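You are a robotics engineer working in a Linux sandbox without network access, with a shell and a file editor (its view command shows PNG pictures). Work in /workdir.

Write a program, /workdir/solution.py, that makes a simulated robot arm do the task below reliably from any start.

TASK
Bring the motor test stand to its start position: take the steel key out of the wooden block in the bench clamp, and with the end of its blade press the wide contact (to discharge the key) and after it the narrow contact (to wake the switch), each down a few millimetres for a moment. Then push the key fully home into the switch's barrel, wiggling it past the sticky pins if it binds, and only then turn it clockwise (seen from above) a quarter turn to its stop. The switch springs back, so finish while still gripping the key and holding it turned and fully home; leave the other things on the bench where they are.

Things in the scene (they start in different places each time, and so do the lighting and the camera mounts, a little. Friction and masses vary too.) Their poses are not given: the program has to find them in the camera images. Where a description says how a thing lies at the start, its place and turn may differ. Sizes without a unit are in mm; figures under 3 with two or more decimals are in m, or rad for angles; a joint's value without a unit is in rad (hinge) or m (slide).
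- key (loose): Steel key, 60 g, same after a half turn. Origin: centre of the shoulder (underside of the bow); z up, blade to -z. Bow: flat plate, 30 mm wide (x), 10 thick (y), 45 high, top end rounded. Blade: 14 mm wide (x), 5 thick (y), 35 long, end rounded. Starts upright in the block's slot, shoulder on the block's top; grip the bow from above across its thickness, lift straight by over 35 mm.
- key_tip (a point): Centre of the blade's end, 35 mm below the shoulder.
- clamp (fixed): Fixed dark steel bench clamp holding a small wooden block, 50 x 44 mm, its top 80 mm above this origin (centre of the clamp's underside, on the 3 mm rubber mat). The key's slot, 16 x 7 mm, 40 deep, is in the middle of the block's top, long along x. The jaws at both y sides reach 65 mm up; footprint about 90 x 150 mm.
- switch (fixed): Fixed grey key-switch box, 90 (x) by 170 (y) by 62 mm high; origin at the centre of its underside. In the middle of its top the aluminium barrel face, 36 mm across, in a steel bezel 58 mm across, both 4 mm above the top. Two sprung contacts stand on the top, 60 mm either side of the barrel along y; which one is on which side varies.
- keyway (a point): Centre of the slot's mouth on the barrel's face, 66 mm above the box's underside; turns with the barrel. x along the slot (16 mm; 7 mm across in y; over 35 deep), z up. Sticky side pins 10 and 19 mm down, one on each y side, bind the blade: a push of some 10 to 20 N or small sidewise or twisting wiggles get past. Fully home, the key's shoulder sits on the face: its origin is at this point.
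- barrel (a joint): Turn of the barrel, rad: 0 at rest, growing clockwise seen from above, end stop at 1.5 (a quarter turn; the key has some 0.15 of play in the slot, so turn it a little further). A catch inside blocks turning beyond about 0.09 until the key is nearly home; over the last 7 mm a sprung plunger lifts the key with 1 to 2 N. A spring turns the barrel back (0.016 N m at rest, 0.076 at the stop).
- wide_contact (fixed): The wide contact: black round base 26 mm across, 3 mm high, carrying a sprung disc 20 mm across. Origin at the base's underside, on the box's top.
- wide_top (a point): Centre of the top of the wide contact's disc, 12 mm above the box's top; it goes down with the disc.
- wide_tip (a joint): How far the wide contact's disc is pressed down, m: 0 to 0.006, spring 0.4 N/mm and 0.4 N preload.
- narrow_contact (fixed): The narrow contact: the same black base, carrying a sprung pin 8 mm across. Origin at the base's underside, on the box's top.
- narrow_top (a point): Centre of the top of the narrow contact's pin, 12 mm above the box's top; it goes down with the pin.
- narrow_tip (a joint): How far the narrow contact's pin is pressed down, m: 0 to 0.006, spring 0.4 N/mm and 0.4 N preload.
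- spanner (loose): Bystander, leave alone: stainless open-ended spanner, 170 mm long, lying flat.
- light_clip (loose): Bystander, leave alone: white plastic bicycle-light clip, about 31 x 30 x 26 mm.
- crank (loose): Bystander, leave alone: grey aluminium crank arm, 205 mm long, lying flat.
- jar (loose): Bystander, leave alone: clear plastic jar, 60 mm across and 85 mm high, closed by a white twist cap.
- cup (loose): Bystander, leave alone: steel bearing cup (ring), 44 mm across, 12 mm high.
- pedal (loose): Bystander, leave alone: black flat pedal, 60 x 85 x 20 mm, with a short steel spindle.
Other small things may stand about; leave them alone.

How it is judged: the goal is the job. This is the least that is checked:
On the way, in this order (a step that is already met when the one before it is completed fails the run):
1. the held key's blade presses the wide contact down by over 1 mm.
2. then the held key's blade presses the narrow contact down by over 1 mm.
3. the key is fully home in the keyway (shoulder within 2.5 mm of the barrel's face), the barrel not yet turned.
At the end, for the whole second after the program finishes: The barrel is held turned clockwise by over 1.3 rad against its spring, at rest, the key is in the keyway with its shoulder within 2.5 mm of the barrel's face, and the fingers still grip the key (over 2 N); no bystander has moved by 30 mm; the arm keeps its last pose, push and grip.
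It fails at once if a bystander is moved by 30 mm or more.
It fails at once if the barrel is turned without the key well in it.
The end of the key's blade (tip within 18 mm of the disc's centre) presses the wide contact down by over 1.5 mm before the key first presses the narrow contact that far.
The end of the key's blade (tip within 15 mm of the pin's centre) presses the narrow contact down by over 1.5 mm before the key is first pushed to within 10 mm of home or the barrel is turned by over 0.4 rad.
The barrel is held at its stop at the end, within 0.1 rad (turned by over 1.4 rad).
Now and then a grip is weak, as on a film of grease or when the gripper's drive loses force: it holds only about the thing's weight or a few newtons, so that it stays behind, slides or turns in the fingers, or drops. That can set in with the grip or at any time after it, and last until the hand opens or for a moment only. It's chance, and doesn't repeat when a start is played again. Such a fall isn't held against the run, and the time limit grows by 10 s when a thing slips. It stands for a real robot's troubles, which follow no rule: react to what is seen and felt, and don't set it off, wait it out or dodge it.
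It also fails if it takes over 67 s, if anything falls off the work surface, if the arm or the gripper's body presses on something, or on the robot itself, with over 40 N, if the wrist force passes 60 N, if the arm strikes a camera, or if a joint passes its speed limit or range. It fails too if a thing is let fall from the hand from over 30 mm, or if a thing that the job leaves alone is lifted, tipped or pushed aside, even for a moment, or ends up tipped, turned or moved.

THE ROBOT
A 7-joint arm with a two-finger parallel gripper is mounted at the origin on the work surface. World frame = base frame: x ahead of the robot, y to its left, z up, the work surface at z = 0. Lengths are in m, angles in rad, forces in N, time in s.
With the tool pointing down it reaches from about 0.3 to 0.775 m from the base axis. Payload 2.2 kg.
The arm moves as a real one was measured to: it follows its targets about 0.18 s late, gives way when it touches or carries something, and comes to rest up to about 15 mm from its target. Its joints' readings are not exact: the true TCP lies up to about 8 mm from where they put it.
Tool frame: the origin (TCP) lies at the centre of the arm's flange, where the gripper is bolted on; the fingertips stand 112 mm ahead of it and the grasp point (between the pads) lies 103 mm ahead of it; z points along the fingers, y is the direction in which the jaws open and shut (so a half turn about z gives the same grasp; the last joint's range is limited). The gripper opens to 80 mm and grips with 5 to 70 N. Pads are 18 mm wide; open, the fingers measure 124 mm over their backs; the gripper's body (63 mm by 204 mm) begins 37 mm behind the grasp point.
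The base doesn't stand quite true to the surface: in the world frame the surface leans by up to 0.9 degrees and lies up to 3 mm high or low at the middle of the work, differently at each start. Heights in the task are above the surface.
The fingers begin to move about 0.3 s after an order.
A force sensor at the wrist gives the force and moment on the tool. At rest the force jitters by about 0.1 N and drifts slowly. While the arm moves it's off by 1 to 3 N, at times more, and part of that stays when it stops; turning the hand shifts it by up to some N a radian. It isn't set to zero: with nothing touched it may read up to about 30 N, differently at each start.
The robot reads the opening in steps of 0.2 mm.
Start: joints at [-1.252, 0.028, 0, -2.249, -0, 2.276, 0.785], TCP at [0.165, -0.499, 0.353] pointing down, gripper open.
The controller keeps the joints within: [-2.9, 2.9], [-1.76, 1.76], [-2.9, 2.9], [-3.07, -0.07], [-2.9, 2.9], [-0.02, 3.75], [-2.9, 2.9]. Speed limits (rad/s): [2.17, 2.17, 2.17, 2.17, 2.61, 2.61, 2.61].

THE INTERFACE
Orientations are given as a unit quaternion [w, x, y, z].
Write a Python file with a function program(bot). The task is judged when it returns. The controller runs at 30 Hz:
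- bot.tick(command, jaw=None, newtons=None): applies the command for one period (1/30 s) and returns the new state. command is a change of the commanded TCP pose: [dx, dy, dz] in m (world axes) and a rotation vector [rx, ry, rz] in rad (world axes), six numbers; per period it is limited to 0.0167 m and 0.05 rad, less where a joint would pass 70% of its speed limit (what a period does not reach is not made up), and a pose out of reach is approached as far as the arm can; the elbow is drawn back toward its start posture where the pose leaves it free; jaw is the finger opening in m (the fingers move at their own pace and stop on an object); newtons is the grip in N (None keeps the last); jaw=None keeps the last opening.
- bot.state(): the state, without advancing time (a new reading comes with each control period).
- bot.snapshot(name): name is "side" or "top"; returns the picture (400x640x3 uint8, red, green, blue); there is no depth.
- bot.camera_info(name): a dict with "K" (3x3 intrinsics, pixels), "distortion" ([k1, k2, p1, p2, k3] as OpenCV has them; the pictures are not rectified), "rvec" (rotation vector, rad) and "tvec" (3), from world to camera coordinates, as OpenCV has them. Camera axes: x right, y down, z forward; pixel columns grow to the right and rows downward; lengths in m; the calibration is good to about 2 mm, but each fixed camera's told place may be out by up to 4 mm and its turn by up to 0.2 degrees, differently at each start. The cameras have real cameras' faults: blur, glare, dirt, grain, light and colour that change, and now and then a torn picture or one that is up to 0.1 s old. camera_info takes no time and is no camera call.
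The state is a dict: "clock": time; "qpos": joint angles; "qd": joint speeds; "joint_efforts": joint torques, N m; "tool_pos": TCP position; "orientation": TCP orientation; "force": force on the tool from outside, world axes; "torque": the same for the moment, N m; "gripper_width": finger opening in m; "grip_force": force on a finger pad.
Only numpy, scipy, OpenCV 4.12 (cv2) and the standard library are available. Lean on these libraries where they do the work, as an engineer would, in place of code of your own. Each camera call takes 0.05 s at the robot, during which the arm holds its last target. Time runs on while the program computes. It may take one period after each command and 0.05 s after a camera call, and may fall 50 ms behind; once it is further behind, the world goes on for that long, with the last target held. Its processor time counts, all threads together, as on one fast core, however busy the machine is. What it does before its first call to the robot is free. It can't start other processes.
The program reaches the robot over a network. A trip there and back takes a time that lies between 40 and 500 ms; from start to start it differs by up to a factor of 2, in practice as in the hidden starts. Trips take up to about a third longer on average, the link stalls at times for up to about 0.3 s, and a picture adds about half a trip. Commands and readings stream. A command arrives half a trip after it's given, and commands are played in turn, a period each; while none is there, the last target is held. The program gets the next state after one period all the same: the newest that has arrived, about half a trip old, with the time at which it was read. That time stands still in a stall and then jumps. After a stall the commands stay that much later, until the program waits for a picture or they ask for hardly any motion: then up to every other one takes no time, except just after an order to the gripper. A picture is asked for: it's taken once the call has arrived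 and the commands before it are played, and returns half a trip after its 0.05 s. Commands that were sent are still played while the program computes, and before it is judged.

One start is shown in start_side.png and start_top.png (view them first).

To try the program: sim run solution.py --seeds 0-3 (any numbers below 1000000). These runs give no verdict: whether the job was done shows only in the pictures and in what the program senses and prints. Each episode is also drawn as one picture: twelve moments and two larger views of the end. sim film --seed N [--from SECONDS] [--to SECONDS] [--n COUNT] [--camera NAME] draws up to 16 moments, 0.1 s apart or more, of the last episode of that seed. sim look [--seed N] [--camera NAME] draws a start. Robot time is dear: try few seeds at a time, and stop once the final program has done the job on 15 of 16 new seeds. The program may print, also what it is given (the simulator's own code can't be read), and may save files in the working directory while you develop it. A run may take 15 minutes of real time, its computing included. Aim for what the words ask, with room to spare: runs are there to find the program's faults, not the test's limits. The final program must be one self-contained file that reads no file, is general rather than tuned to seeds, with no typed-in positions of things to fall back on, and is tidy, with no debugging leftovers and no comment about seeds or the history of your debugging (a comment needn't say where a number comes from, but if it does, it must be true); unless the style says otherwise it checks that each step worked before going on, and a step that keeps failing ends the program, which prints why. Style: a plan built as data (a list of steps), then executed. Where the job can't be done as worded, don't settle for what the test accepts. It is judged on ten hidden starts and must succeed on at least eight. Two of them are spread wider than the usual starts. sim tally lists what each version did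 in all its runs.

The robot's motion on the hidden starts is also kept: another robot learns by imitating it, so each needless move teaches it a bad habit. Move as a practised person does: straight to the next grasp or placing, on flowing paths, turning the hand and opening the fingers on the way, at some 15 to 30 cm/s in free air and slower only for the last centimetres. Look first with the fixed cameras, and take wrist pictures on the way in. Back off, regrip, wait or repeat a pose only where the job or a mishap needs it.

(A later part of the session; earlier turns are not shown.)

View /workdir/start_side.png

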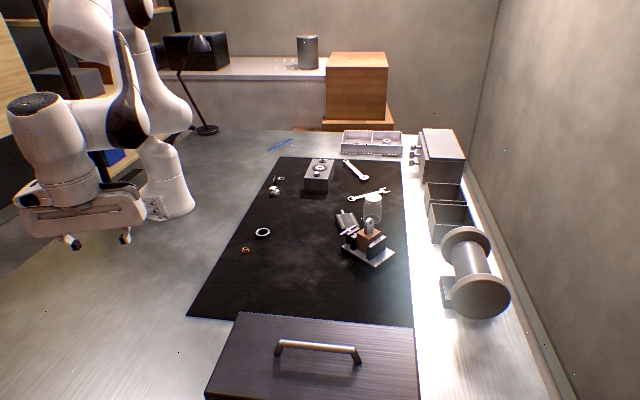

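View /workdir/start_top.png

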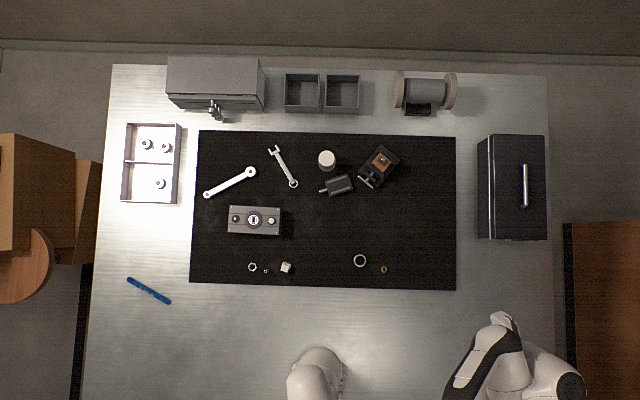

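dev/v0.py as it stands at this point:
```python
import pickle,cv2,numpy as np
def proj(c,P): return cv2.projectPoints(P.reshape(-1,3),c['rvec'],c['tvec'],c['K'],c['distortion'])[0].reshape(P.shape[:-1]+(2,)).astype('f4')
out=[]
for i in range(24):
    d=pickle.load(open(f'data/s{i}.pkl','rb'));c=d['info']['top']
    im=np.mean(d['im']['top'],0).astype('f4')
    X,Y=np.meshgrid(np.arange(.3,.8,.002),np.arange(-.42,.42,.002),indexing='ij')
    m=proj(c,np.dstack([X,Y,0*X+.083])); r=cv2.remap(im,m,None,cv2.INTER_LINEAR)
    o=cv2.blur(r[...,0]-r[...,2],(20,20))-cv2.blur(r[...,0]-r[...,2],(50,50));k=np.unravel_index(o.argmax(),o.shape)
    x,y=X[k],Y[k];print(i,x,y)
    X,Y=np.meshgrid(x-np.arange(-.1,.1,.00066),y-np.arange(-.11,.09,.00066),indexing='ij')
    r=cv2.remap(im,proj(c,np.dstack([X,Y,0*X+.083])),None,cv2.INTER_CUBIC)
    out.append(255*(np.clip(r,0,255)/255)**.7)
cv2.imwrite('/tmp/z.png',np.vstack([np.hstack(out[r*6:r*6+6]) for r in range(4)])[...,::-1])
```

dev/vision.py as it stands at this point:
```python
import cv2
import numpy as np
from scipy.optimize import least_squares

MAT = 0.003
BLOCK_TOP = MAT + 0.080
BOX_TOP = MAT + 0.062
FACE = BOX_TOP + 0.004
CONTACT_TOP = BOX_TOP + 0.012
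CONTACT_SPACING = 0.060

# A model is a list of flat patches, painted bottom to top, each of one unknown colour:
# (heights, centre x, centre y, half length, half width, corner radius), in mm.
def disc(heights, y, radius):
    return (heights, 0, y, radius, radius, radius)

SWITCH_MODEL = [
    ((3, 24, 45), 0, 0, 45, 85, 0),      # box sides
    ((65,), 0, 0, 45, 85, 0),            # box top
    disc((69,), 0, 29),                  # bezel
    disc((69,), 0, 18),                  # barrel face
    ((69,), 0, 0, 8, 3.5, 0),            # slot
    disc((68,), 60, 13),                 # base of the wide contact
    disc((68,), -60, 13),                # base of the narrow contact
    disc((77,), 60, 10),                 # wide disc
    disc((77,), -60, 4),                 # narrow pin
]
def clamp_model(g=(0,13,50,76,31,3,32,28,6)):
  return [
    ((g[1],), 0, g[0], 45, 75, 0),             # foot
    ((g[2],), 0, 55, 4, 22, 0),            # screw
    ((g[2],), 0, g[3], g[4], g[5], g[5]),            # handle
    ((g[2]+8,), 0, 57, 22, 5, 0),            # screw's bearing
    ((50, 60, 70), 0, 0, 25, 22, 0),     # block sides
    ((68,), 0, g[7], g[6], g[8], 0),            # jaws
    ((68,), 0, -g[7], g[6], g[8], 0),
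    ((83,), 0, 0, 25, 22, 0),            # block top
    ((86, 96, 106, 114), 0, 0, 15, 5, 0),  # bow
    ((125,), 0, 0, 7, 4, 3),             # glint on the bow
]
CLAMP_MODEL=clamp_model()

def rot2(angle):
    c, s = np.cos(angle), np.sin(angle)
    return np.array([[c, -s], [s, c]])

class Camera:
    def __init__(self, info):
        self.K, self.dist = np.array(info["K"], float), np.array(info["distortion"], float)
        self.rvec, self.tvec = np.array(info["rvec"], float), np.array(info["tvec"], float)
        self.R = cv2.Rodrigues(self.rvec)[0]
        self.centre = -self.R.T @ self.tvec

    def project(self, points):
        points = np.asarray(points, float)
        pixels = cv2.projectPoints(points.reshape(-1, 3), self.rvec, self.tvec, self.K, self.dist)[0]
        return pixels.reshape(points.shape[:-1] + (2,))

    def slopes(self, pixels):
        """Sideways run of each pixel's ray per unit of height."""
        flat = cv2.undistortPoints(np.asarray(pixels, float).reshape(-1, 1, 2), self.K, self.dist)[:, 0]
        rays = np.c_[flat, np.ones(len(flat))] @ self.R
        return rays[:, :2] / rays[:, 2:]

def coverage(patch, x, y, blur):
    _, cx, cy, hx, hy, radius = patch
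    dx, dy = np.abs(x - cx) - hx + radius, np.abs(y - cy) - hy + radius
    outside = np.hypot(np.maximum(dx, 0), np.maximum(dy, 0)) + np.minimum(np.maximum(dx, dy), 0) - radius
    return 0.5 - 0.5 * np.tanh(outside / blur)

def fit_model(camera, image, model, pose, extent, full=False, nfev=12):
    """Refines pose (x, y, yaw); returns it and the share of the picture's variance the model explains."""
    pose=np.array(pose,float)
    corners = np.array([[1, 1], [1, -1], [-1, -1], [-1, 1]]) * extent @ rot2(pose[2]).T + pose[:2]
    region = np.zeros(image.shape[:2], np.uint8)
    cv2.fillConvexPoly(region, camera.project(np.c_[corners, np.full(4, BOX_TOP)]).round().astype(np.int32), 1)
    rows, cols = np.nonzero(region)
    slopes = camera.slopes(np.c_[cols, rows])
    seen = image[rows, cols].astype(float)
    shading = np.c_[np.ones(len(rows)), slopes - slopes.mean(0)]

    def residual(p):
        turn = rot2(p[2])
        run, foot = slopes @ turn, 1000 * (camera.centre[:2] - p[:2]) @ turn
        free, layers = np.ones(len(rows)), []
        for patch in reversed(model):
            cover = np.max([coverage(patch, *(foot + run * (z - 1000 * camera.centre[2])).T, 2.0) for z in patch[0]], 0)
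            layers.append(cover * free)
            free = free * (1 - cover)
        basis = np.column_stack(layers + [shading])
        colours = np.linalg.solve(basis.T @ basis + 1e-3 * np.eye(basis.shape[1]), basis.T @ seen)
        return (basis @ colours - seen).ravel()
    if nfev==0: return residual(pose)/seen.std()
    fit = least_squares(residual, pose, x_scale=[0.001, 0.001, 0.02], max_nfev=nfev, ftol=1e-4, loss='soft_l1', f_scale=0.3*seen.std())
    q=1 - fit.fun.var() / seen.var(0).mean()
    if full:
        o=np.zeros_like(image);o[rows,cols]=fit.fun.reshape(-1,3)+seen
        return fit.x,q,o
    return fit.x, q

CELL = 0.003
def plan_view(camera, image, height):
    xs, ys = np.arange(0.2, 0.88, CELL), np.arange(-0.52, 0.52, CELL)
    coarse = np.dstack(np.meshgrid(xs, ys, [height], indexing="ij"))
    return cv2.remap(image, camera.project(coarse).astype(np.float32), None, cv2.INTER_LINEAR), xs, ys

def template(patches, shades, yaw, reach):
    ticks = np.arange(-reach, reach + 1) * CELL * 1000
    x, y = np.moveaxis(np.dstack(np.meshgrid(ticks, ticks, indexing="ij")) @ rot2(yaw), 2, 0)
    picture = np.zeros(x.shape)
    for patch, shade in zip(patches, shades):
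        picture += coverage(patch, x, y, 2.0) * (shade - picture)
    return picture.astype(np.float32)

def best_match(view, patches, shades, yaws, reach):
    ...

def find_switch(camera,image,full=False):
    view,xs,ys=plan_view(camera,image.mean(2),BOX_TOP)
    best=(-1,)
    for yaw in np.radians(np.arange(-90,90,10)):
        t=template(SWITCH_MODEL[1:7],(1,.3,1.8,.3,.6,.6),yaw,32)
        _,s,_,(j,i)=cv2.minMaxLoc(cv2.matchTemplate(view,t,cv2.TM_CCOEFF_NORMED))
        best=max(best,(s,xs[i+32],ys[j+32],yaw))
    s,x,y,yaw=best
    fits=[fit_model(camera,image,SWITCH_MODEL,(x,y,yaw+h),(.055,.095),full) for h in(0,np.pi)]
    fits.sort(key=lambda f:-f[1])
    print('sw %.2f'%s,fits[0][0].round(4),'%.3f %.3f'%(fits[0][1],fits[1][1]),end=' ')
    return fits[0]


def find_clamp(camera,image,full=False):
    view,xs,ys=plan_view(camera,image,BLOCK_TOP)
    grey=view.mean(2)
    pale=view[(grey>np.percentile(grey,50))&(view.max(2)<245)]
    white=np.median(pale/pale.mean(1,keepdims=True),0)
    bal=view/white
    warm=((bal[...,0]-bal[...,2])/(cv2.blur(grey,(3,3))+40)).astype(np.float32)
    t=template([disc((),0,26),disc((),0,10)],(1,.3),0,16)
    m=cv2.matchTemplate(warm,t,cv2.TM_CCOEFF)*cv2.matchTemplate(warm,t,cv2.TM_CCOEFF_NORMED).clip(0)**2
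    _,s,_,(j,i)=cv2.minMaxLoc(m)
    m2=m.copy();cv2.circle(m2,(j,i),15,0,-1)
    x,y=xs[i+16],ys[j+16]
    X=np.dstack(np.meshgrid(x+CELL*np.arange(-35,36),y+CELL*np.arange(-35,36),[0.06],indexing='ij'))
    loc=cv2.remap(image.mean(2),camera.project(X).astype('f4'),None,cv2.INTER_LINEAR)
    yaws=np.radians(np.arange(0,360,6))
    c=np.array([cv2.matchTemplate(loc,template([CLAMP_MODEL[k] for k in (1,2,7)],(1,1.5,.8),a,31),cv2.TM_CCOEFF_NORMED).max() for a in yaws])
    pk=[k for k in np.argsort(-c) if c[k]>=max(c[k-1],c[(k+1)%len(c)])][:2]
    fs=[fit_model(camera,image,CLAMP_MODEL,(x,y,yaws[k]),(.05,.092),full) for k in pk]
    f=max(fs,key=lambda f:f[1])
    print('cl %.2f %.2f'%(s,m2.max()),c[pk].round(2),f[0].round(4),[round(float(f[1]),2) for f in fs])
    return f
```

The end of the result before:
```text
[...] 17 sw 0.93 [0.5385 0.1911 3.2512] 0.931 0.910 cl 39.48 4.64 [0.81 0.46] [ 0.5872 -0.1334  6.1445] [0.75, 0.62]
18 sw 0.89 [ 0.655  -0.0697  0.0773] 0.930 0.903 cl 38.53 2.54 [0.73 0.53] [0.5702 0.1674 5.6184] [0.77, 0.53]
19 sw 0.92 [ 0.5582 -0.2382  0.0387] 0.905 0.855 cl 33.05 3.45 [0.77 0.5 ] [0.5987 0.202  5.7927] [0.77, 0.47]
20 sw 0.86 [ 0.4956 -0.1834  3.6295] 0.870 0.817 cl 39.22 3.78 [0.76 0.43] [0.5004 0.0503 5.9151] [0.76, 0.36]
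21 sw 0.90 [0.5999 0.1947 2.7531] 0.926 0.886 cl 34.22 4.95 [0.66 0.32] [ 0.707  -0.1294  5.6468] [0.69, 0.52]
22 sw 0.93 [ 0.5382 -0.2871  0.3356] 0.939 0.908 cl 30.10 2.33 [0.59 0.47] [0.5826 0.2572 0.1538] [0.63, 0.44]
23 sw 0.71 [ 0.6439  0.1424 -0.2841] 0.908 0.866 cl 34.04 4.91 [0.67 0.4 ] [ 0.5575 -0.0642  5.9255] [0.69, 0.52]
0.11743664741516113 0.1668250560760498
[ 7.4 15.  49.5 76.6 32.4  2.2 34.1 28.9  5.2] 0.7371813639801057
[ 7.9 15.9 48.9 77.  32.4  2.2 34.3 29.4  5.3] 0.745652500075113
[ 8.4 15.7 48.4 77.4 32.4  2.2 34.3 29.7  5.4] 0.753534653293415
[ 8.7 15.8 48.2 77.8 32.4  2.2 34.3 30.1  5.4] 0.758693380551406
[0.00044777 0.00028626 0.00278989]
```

```bash
cd /workdir; sed -i 's/g=(0,13,50,76,31,3,32,28,6)/g=(9,16,48,78,32.5,2.5,34,30,5.5)/; s/\]\[:2\]$/][:1]/' dev/vision.py
cat > dev/exp1_body.py <<'E'

import pickle
from scipy.spatial.transform import Rotation as Rot
def down(yaw): return Rot.from_euler('z',yaw)*Rot.from_euler('x',np.pi)
def program(bot):
    s=bot.state();cam=Camera(bot.camera_info('top'))
    im=np.mean([bot.snapshot('top') for _ in range(2)],0).astype('f4')
    sw=find_switch(cam,im)[0];cl=find_clamp(cam,im)[0]
    w=lambda a:(a+np.pi/2)%np.pi-np.pi/2
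    L=[];S=[];st={'p':s['tool_pos'].copy(),'yaw':-1.252,'s':s,'tag':''}
    def tick(p,yaw,jaw=None,n=None):
        s=bot.tick(np.r_[p-st['p'],0,0,yaw-st['yaw']],jaw,n);st.update(p=p,yaw=yaw,s=s);L.append((st['tag'],p,yaw,s))
    def mv(p,yaw,T,lin=False):
        p0,y0=st['p'],st['yaw'];n=int(T*30)
        for k in range(1,n+1):
            u=k/n
            if not lin:u=u**3*(10-15*u+6*u*u)
            tick(p0+u*(np.array(p)-p0),y0+u*(yaw-y0))
    def wait(T,jaw=None,n=None):
        for k in range(int(T*30)):tick(st['p'],st['yaw'],jaw,n)
    def snap(): S.append((st['s'],bot.snapshot('top'),bot.snapshot('side')))
    def err(): 
        s=st['s'];R=Rot.from_quat(s['orientation'],scalar_first=True);return s['tool_pos']+R.apply([0,0,.103])
    a=w(cl[2]);g=np.r_[cl[:2],.108+.103]
    mv(g+[0,0,.06],a,2.6);wait(1);snap()
    for ax in range(3):
        d=np.eye(3)[ax]*.012
        mv(st['p']+d,a,1,True);mv(st['p']-d,a,1,True);wait(.3)
    off=np.r_[cl[:2],.168]-err()
    mv(g+off,a,1);wait(.6)
    for k in range(2):
        mv(st['p']+np.r_[cl[:2],.108]-err(),a,.2);wait(.5)
    snap();wait(1.8,0,60);snap()
    mv(st['p']+[0,0,.06],a,1.2);wait(.5)
    t=np.r_[sw[:2]+rot2(sw[2])@[0,.06],.077+.06+.02];b=w(sw[2])
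    mv(t+[0,0,.103],b,2);wait(.6)
    for k in range(2):
        mv(st['p']+t-err(),b,.2);wait(.5)
    snap();wait(.3);f0=st['s']['force'][2]
    for k in range(150):
        tick(st['p']-[0,0,.0004],b)
        if st['s']['force'][2]-f0>10:break
    wait(.7);snap();mv(st['p']+[0,0,.03],b,1.5,True);wait(.5)
    pickle.dump((L,S,sw,cl,{n:bot.camera_info(n) for n in('top','side')}),open('/workdir/data/e_%d.pkl'%(sw[0]*1000),'wb'))
E
cat dev/vision.py dev/exp1_body.py > dev/exp1.py; sim run dev/exp1.py --seeds 1-1; ls data/e_* pics
cat > dev/plot.py <<'E'
import cv2,numpy as np
def plot(t,panels,fn='/tmp/p.png',W=1800,H=230,marks=()):
    out=[];t=np.array(t)
    for name,Y in panels:
        Y=np.array(Y,float).reshape(len(t),-1);im=np.full((H,W,3),255,'u1');lo,hi=np.nanmin(Y),np.nanmax(Y)+1e-9
        X=(60+(t-t[0])/(t[-1]-t[0])*(W-70))
        for k in np.arange(np.ceil(t[0]),t[-1]):
            x=int(np.interp(k,t,X));cv2.line(im,(x,0),(x,H),(225,)*3);cv2.putText(im,'%d'%k,(x,H-3),0,.4,(0,0,0))
        st=10**np.floor(np.log10((hi-lo)/2));st*=1 if (hi-lo)/st<10 else 2
        for v in np.arange(np.ceil(lo/st)*st,hi,st):
            y=int(H-15-(v-lo)/(hi-lo)*(H-30));cv2.line(im,(55,y),(W,y),(225,)*3);cv2.putText(im,'%.4g'%(round(v,6)),(2,y+4),0,.4,(0,0,0))
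        for tm,lab in marks:
            x=int(np.interp(tm,t,X));cv2.line(im,(x,0),(x,H),(200,150,200))
            if not out:cv2.putText(im,lab,(x,28+12*(hash(lab)%3)),0,.4,(120,0,120))
        for y,c in zip(Y.T,[(0,0,220),(0,160,0),(220,0,0),(0,0,0),(0,160,220),(200,0,200),(150,150,0)]):
            cv2.polylines(im,[np.c_[X,H-15-(y-lo)/(hi-lo)*(H-30)].round().astype('i4')],False,c,1,cv2.LINE_AA)
        cv2.putText(im,name,(70,14),0,.5,(0,0,0));cv2.line(im,(0,H-1),(W,H-1),(0,0,0));out.append(im)
    cv2.imwrite(fn,np.vstack(out))
E
cat > dev/p1.py <<'E'
import sys,pickle,glob;sys.path.insert(0,'dev')
from plot import *
from scipy.spatial.transform import Rotation as Rot
L,S,sw,cl,info=pickle.load(open(sys.argv[1],'rb'))
g=lambda k:np.array([l[3][k] for l in L]);t=g('clock');p=np.array([l[1] for l in L]);yaw=np.array([l[2] for l in L])
R=Rot.from_quat(g('orientation'),scalar_first=True);Rc=Rot.from_euler('z',yaw)*Rot.from_euler('x',np.pi)
tp=g('tool_pos');m=(t>3.5)&(t<16)
k=np.searchsorted(t,4)
plot(t,[('err mm',(1000*(tp-p)).clip(-20,20)),('pos rel',(1000*np.c_[tp-tp[k],p-p[k]]).clip(-15,15)),('rot err mrad',(1000*(R*Rc.inv()).as_rotvec()).clip(-50,50)),('F',g('force')-g('force')[0]),('M',g('torque')-g('torque')[0]),('grip',np.c_[g('gripper_width')*1000,g('grip_force')]),('z',(1000*np.c_[tp[:,2],p[:,2]]).clip(0,290))],H=260)
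cv2.imwrite('/tmp/z.png',np.vstack([np.hstack([cv2.resize(x[80:330,150:500,::-1],None,fx=2,fy=2,interpolation=cv2.INTER_CUBIC) for x in s[1:]]) for s in (S[0],S[2],S[3])]))
E
python3 dev/p1.py data/e_*
```

View /tmp/p.png

View /tmp/z.png

```text
seed 1: ran (32.23 s, 0.1 s of it while the program computed)
  peaks (forces smoothed over 0.04 s; joint_speed as a share of its limit): {'wrist_N': 12.3, 'joint_speed': 0.36}
  printed:
    sw 0.89 [ 0.4829 -0.2537 -0.0902] 0.909 0.875 cl 41.64 3.66 [0.62] [0.605  0.1208 0.5328] [0.75]
seed 1 drawn, picture: /workdir/pics/film_27_1.png
1 run
data/e_482.pkl

pics:
film_27_1.png
look_1.png
look_2.png
look_3.png
```

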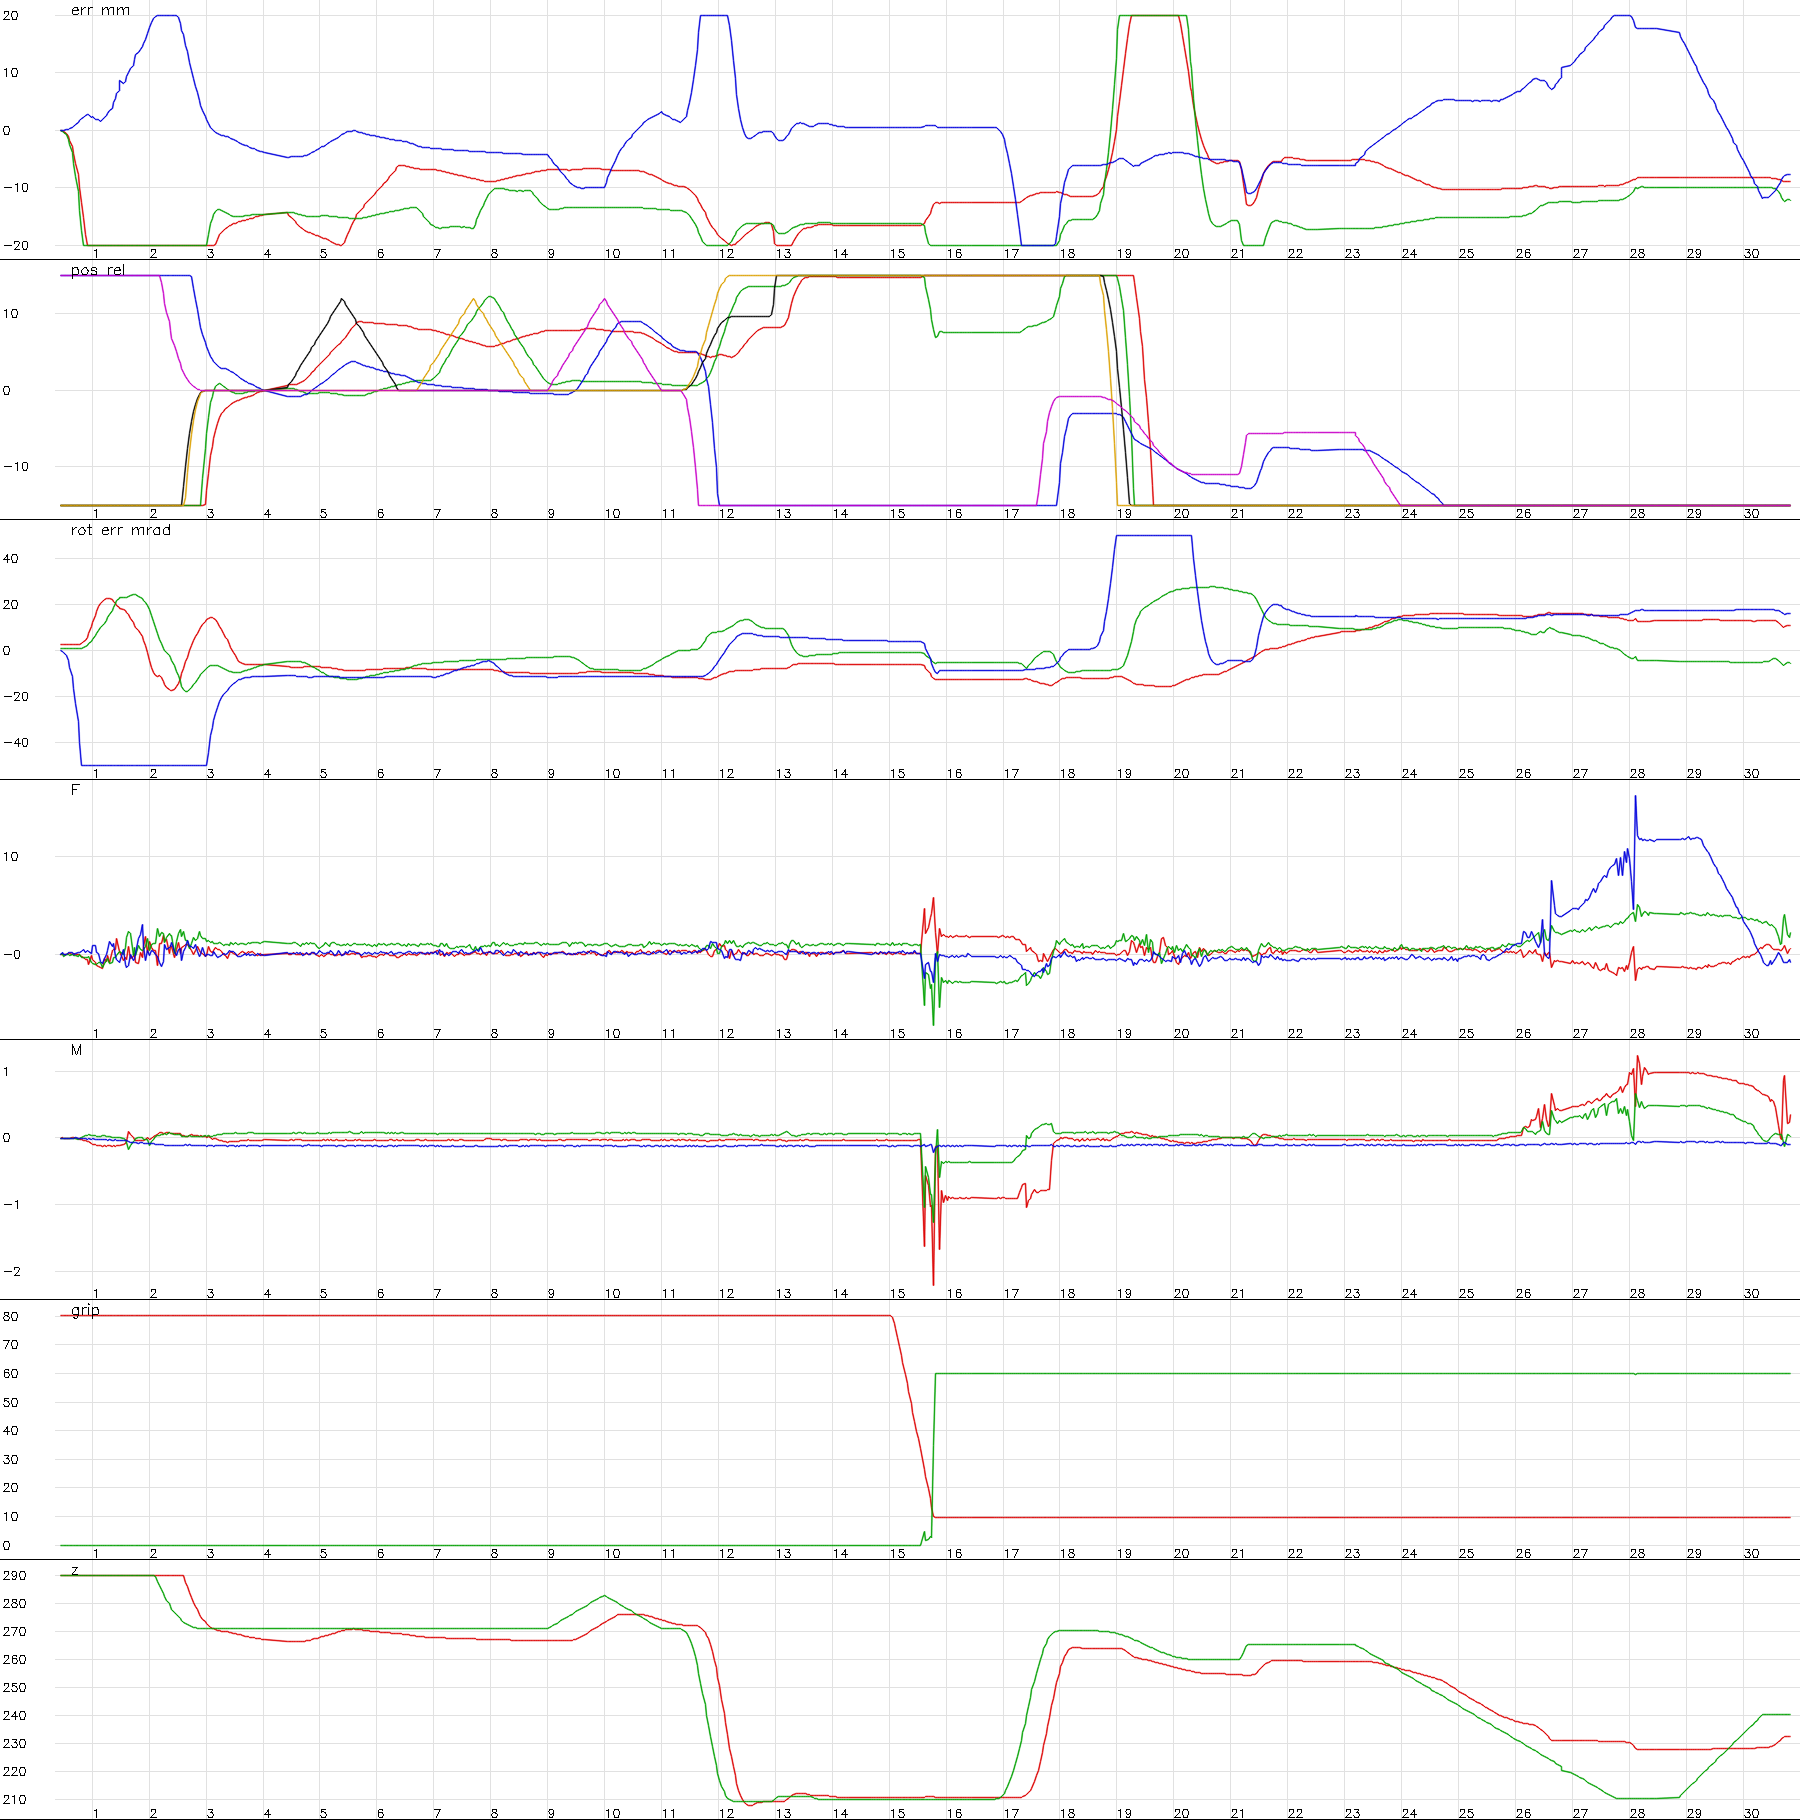

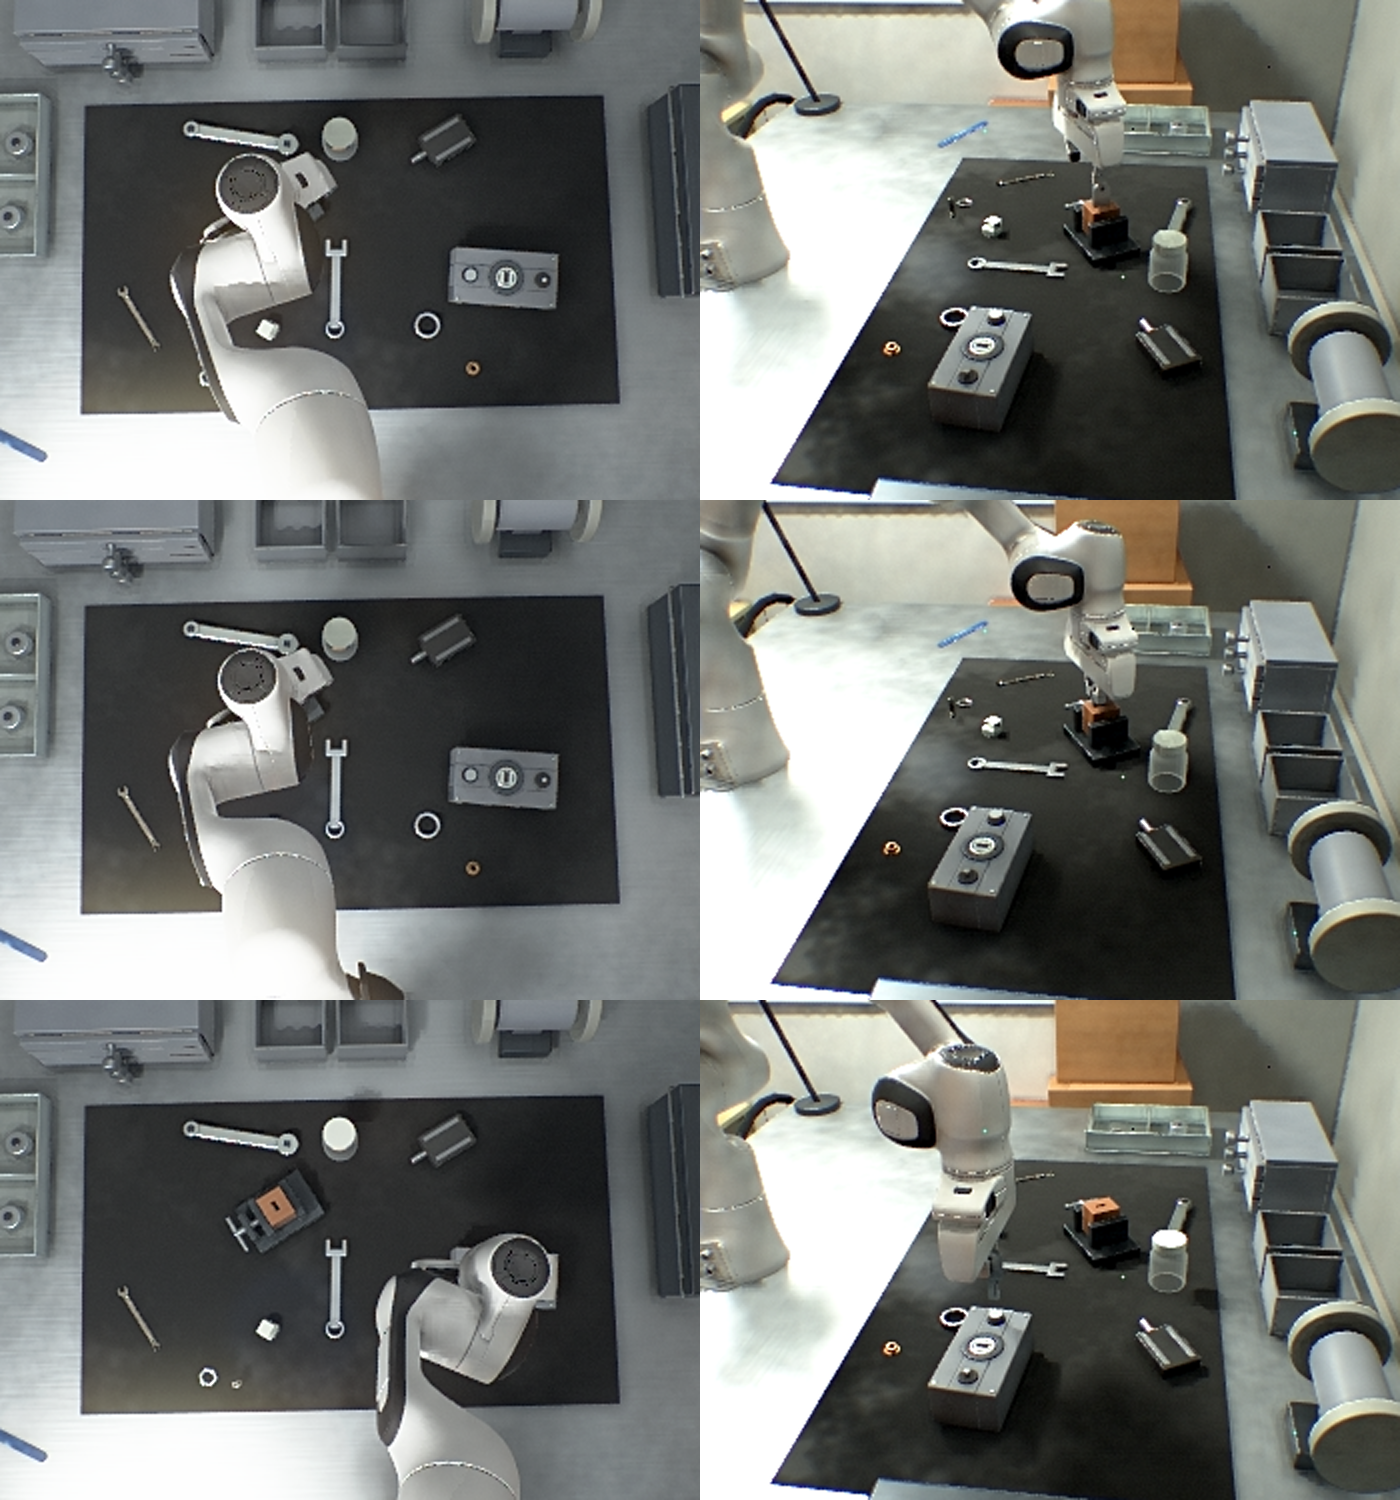

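```bash
cd /workdir; cat > dev/kin.py <<'E'
import numpy as np
from scipy.spatial.transform import Rotation as Rot
DH=[(0,.333,0),(0,0,-1),(0,.316,1),(.0825,0,1),(-.0825,.384,-1),(0,0,1),(.088,0,1)]
def fk(q):
    T=np.eye(4);ax=[];o=[]
    for (a,d,s),t in zip(DH,q):
        ca,sa=(1,0) if s==0 else (0,s);c,n=np.cos(t),np.sin(t)
        T=T@np.array([[c,-n,0,a],[n*ca,c*ca,-sa,-sa*d],[n*sa,c*sa,ca,ca*d],[0,0,0,1]]);ax.append(T[:3,2]);o.append(T[:3,3])
    p=T[:3,3]+.107*T[:3,2];c=np.sqrt(.5);R=T[:3,:3]@np.array([[c,c,0],[-c,c,0],[0,0,1]])
    ax=np.array(ax);return p,R,np.vstack([np.cross(ax,p-np.array(o)).T,ax.T])
Q0=np.array([-1.252,.028,0,-2.249,0,2.276,.785])
E
cat > dev/id1.py <<'E'
import sys,pickle;sys.path.insert(0,'dev')
from kin import *;from plot import *
L,S,sw,cl,info=pickle.load(open('data/e_482.pkl','rb'))
g=lambda k:np.array([l[3][k] for l in L]);t=g('clock');p=np.array([l[1] for l in L]);yaw=np.array([l[2] for l in L])
q=g('qpos');qd=g('qd')
for k in(0,200,700):
    a,R,J=fk(q[k]);print(a-g('tool_pos')[k],(Rot.from_matrix(R)*Rot.from_quat(g('orientation')[k],scalar_first=True).inv()).as_rotvec())
d=np.diff(p,axis=0,prepend=p[:1]);n=np.linalg.norm(d,axis=1,keepdims=True);pc=fk(Q0)[0]+np.cumsum(d*np.minimum(1,.0167/(n+1e-12)),0);print(pc[-1]-p[-1])
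Rc=Rot.from_euler('z',yaw)*Rot.from_euler('x',np.pi)
Kq=np.array([40,30,50,25,35,25,10.]);Kx=np.array([400,400,400,15,15,15.]);Dq=np.array([4,6,5,5,3,2,1.]);Dx=np.array([37,37,37,2,2,2.])
E=[];TAU=[];lag=5
for k in range(len(t)):
    a,R,J=fk(q[k]);kk=max(0,k-lag);e=np.r_[pc[kk]-a,(Rc[kk]*Rot.from_matrix(R).inv()).as_rotvec()]
    W=np.diag(1/Kq);dq=W@J.T@np.linalg.solve(J@W@J.T,e)
    TAU.append(J.T@(Kx*e)+Kq*dq-(J.T@(Dx*(J@qd[k]))+Dq*qd[k]))
TAU=np.array(TAU);ef=g('joint_efforts')
plot(t,[('j%d tau(red) qd*20(green) effort(blue)'%(j+1),np.c_[TAU[:,j].clip(-3,3),(20*qd[:,j]).clip(-1,1),(ef[:,j]-ef[150,j]).clip(-3,3)]) for j in range(7)]+[('q3,q5',q[:,[2,4]])])
print(np.unique(np.diff(t).round(3),return_counts=True))
E
python3 dev/id1.py
```

View /tmp/p.png

```text
[-2.77555756e-16 -2.22044605e-16  0.00000000e+00] [ 9.76382252e-10 -2.95379693e-09  1.15670239e-06]
[ 1.11022302e-16 -2.22044605e-16  0.00000000e+00] [-5.14790158e-09  9.47057217e-09  1.15665635e-06]
[-1.11022302e-16 -3.05311332e-16 -1.38777878e-16] [ 1.16100481e-08 -1.81697899e-08  1.15650559e-06]
[-0.01065291 -0.01522371  0.00290898]
(array([0.   , 0.017, 0.025, 0.033, 0.042, 0.05 , 0.067, 0.075, 0.083,
       0.167, 0.383, 0.392, 0.4  , 0.408]), array([  7,  21, 176, 449, 173,  22,   1,   1,   1,   1,   1,   2,   1,
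         1]))
```

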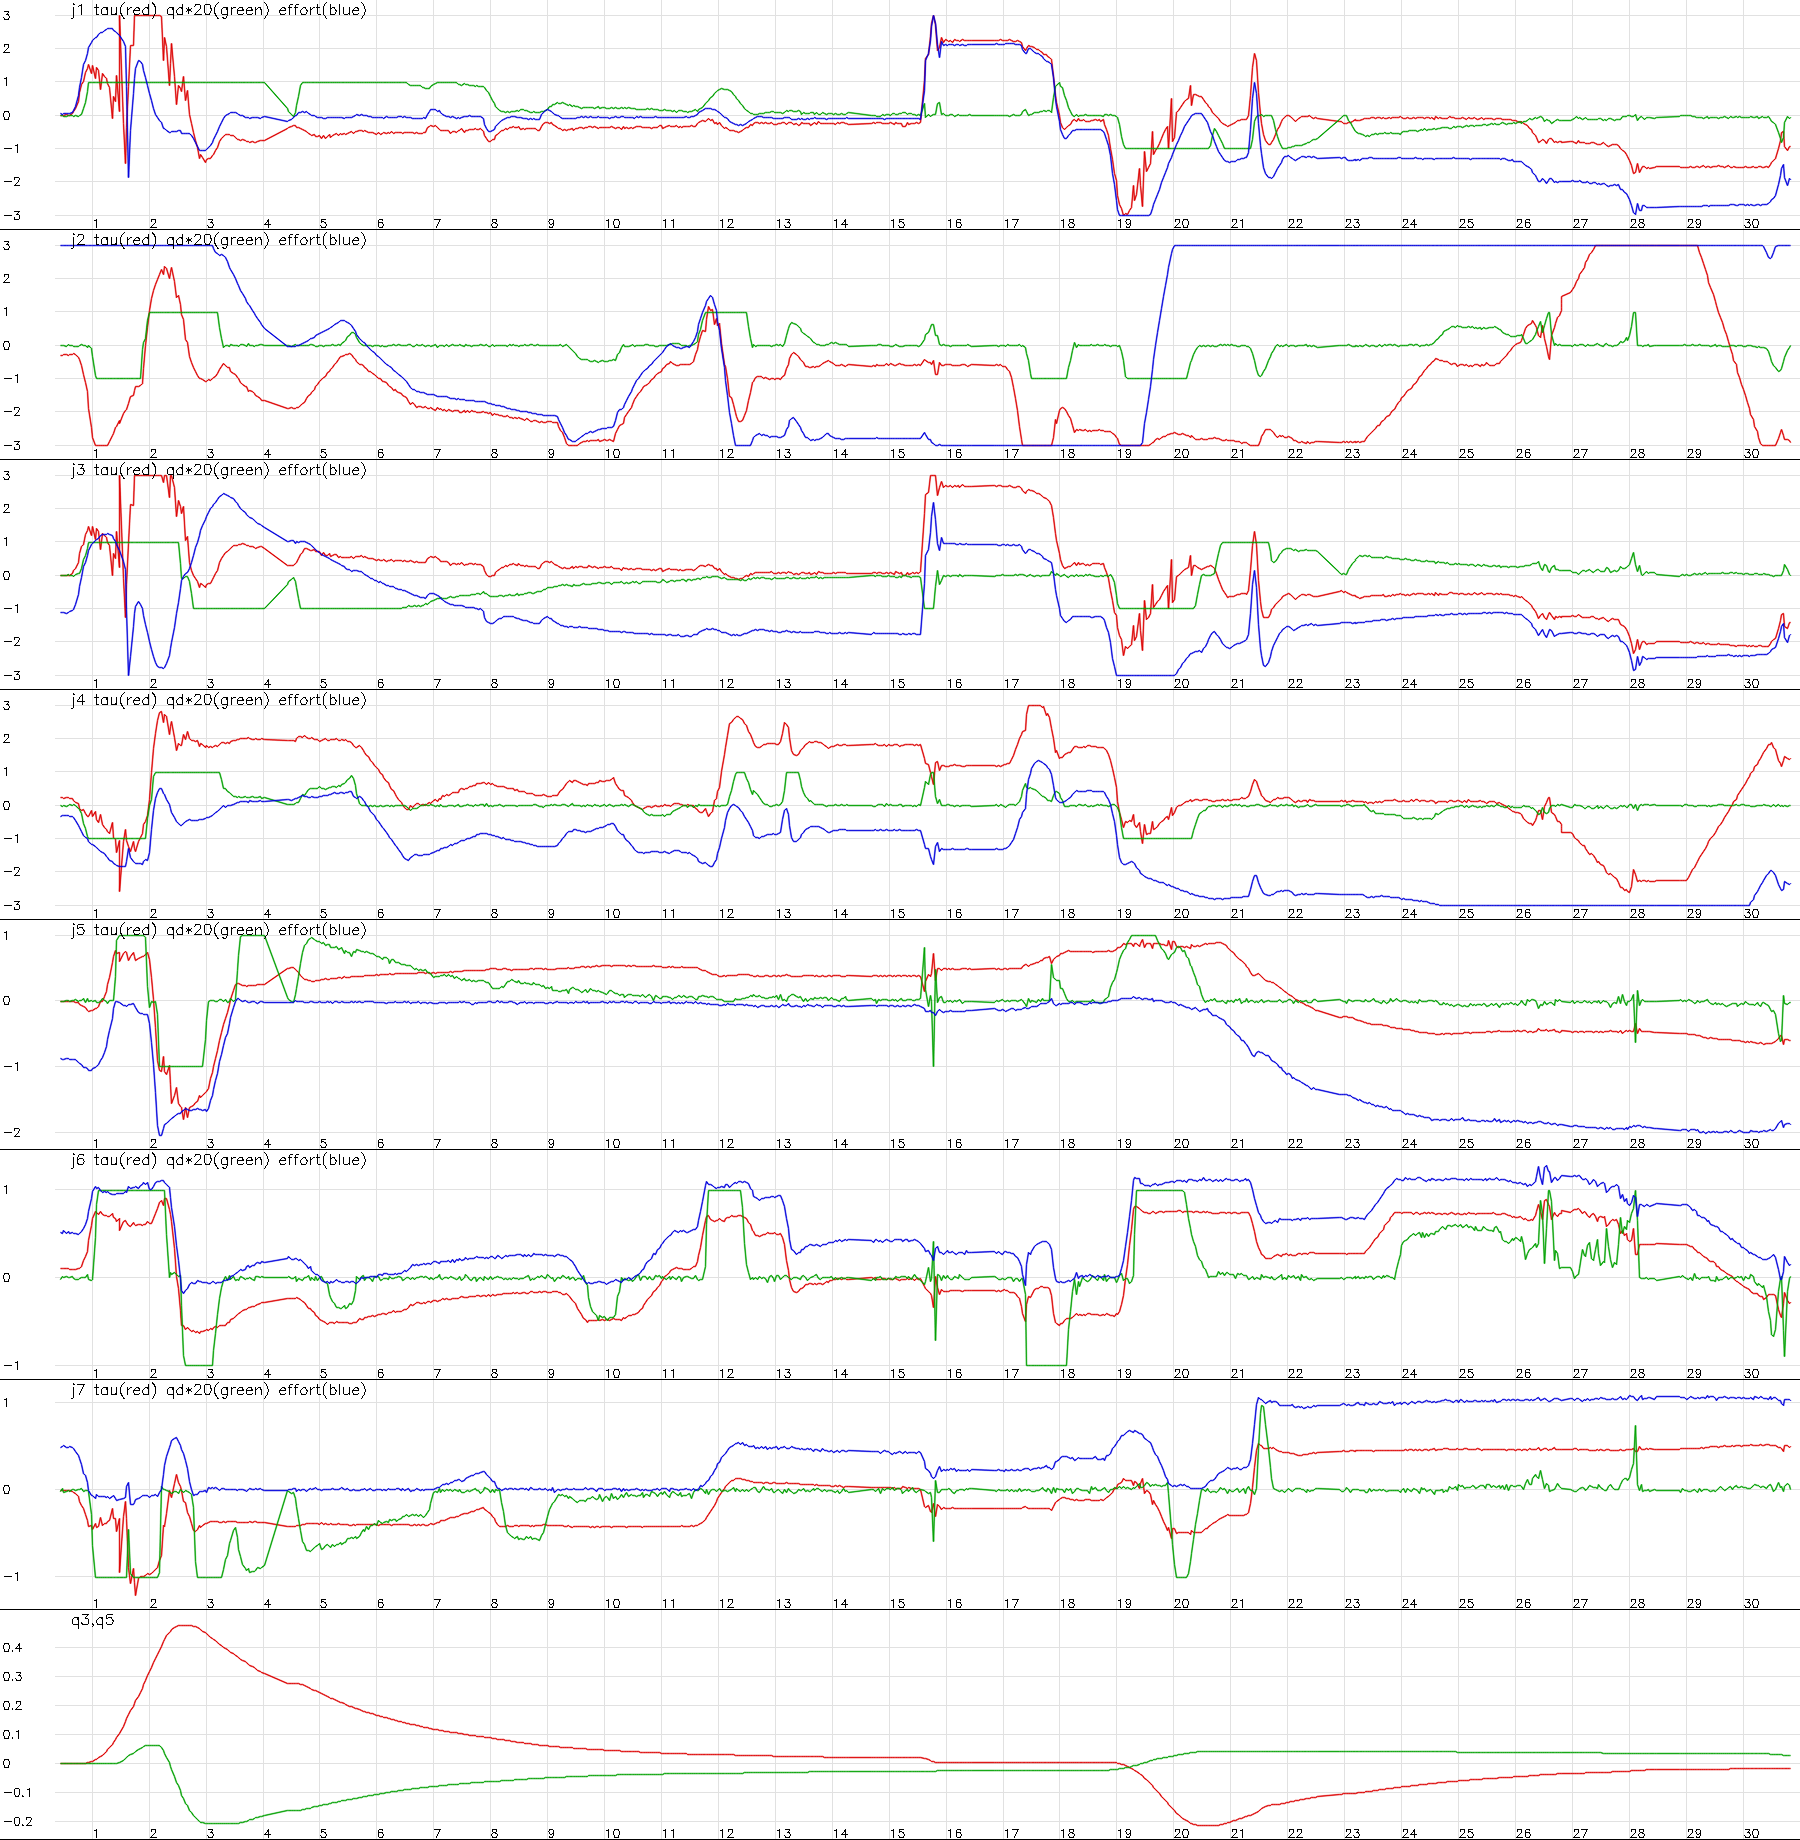

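```bash
cd /workdir; cat > dev/cap.py <<'E'
import sys,pickle;sys.path.insert(0,'dev')
from kin import *;from vision import *
L,S,sw,cl,info=pickle.load(open('data/e_482.pkl','rb'))
top,side=Camera(info['top']),Camera(info['side']);out=[]
for s,a,b in S:
    p,R,J=fk(s['qpos']);row=[]
    g=p+.103*R[:,2];print('grasp-key in key frame',((g[:2]-cl[:2])@rot2(cl[2])*1000).round(1), 'tip-wide',((p+.163*R[:,2])[:2]-sw[:2]-rot2(sw[2])@[0,.06])*1000)
    for cam,im in((top,a),(side,b)):
        c=p-.19*R[:,2];u,v=cam.project(c).astype(int);v=max(v,35)
        z=cv2.resize(im[v-35:v+35,u-30:u+30,::-1],None,fx=6,fy=6,interpolation=cv2.INTER_CUBIC)
        th=np.linspace(0,6.28,24)
        for P in cam.project(np.vstack([c,c+.03*(np.outer(np.cos(th),R[:,0])+np.outer(np.sin(th),R[:,1]))])):
            cv2.circle(z,tuple(((P-[u-30,v-35]+.5)*6).astype(int)),1,(0,0,255),-1)
        row.append(z)
    out.append(np.vstack(row))
cv2.imwrite('/tmp/z.png',np.hstack(out))
E
python3 dev/cap.py
```

View /tmp/z.png

```text
grasp-key in key frame [-19.8  -6. ] tip-wide [102.97851976 299.22266223]
grasp-key in key frame [ 0.2 -0.1] tip-wide [116.87515335 314.49598219]
grasp-key in key frame [-0.2 -9.5] tip-wide [121.51881976 305.77525206]
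grasp-key in key frame [-260.5 -212.9] tip-wide [-0.24252853 -0.50971409]
grasp-key in key frame [-257.7 -205.3] tip-wide [-0.84289034  7.90037495]
```

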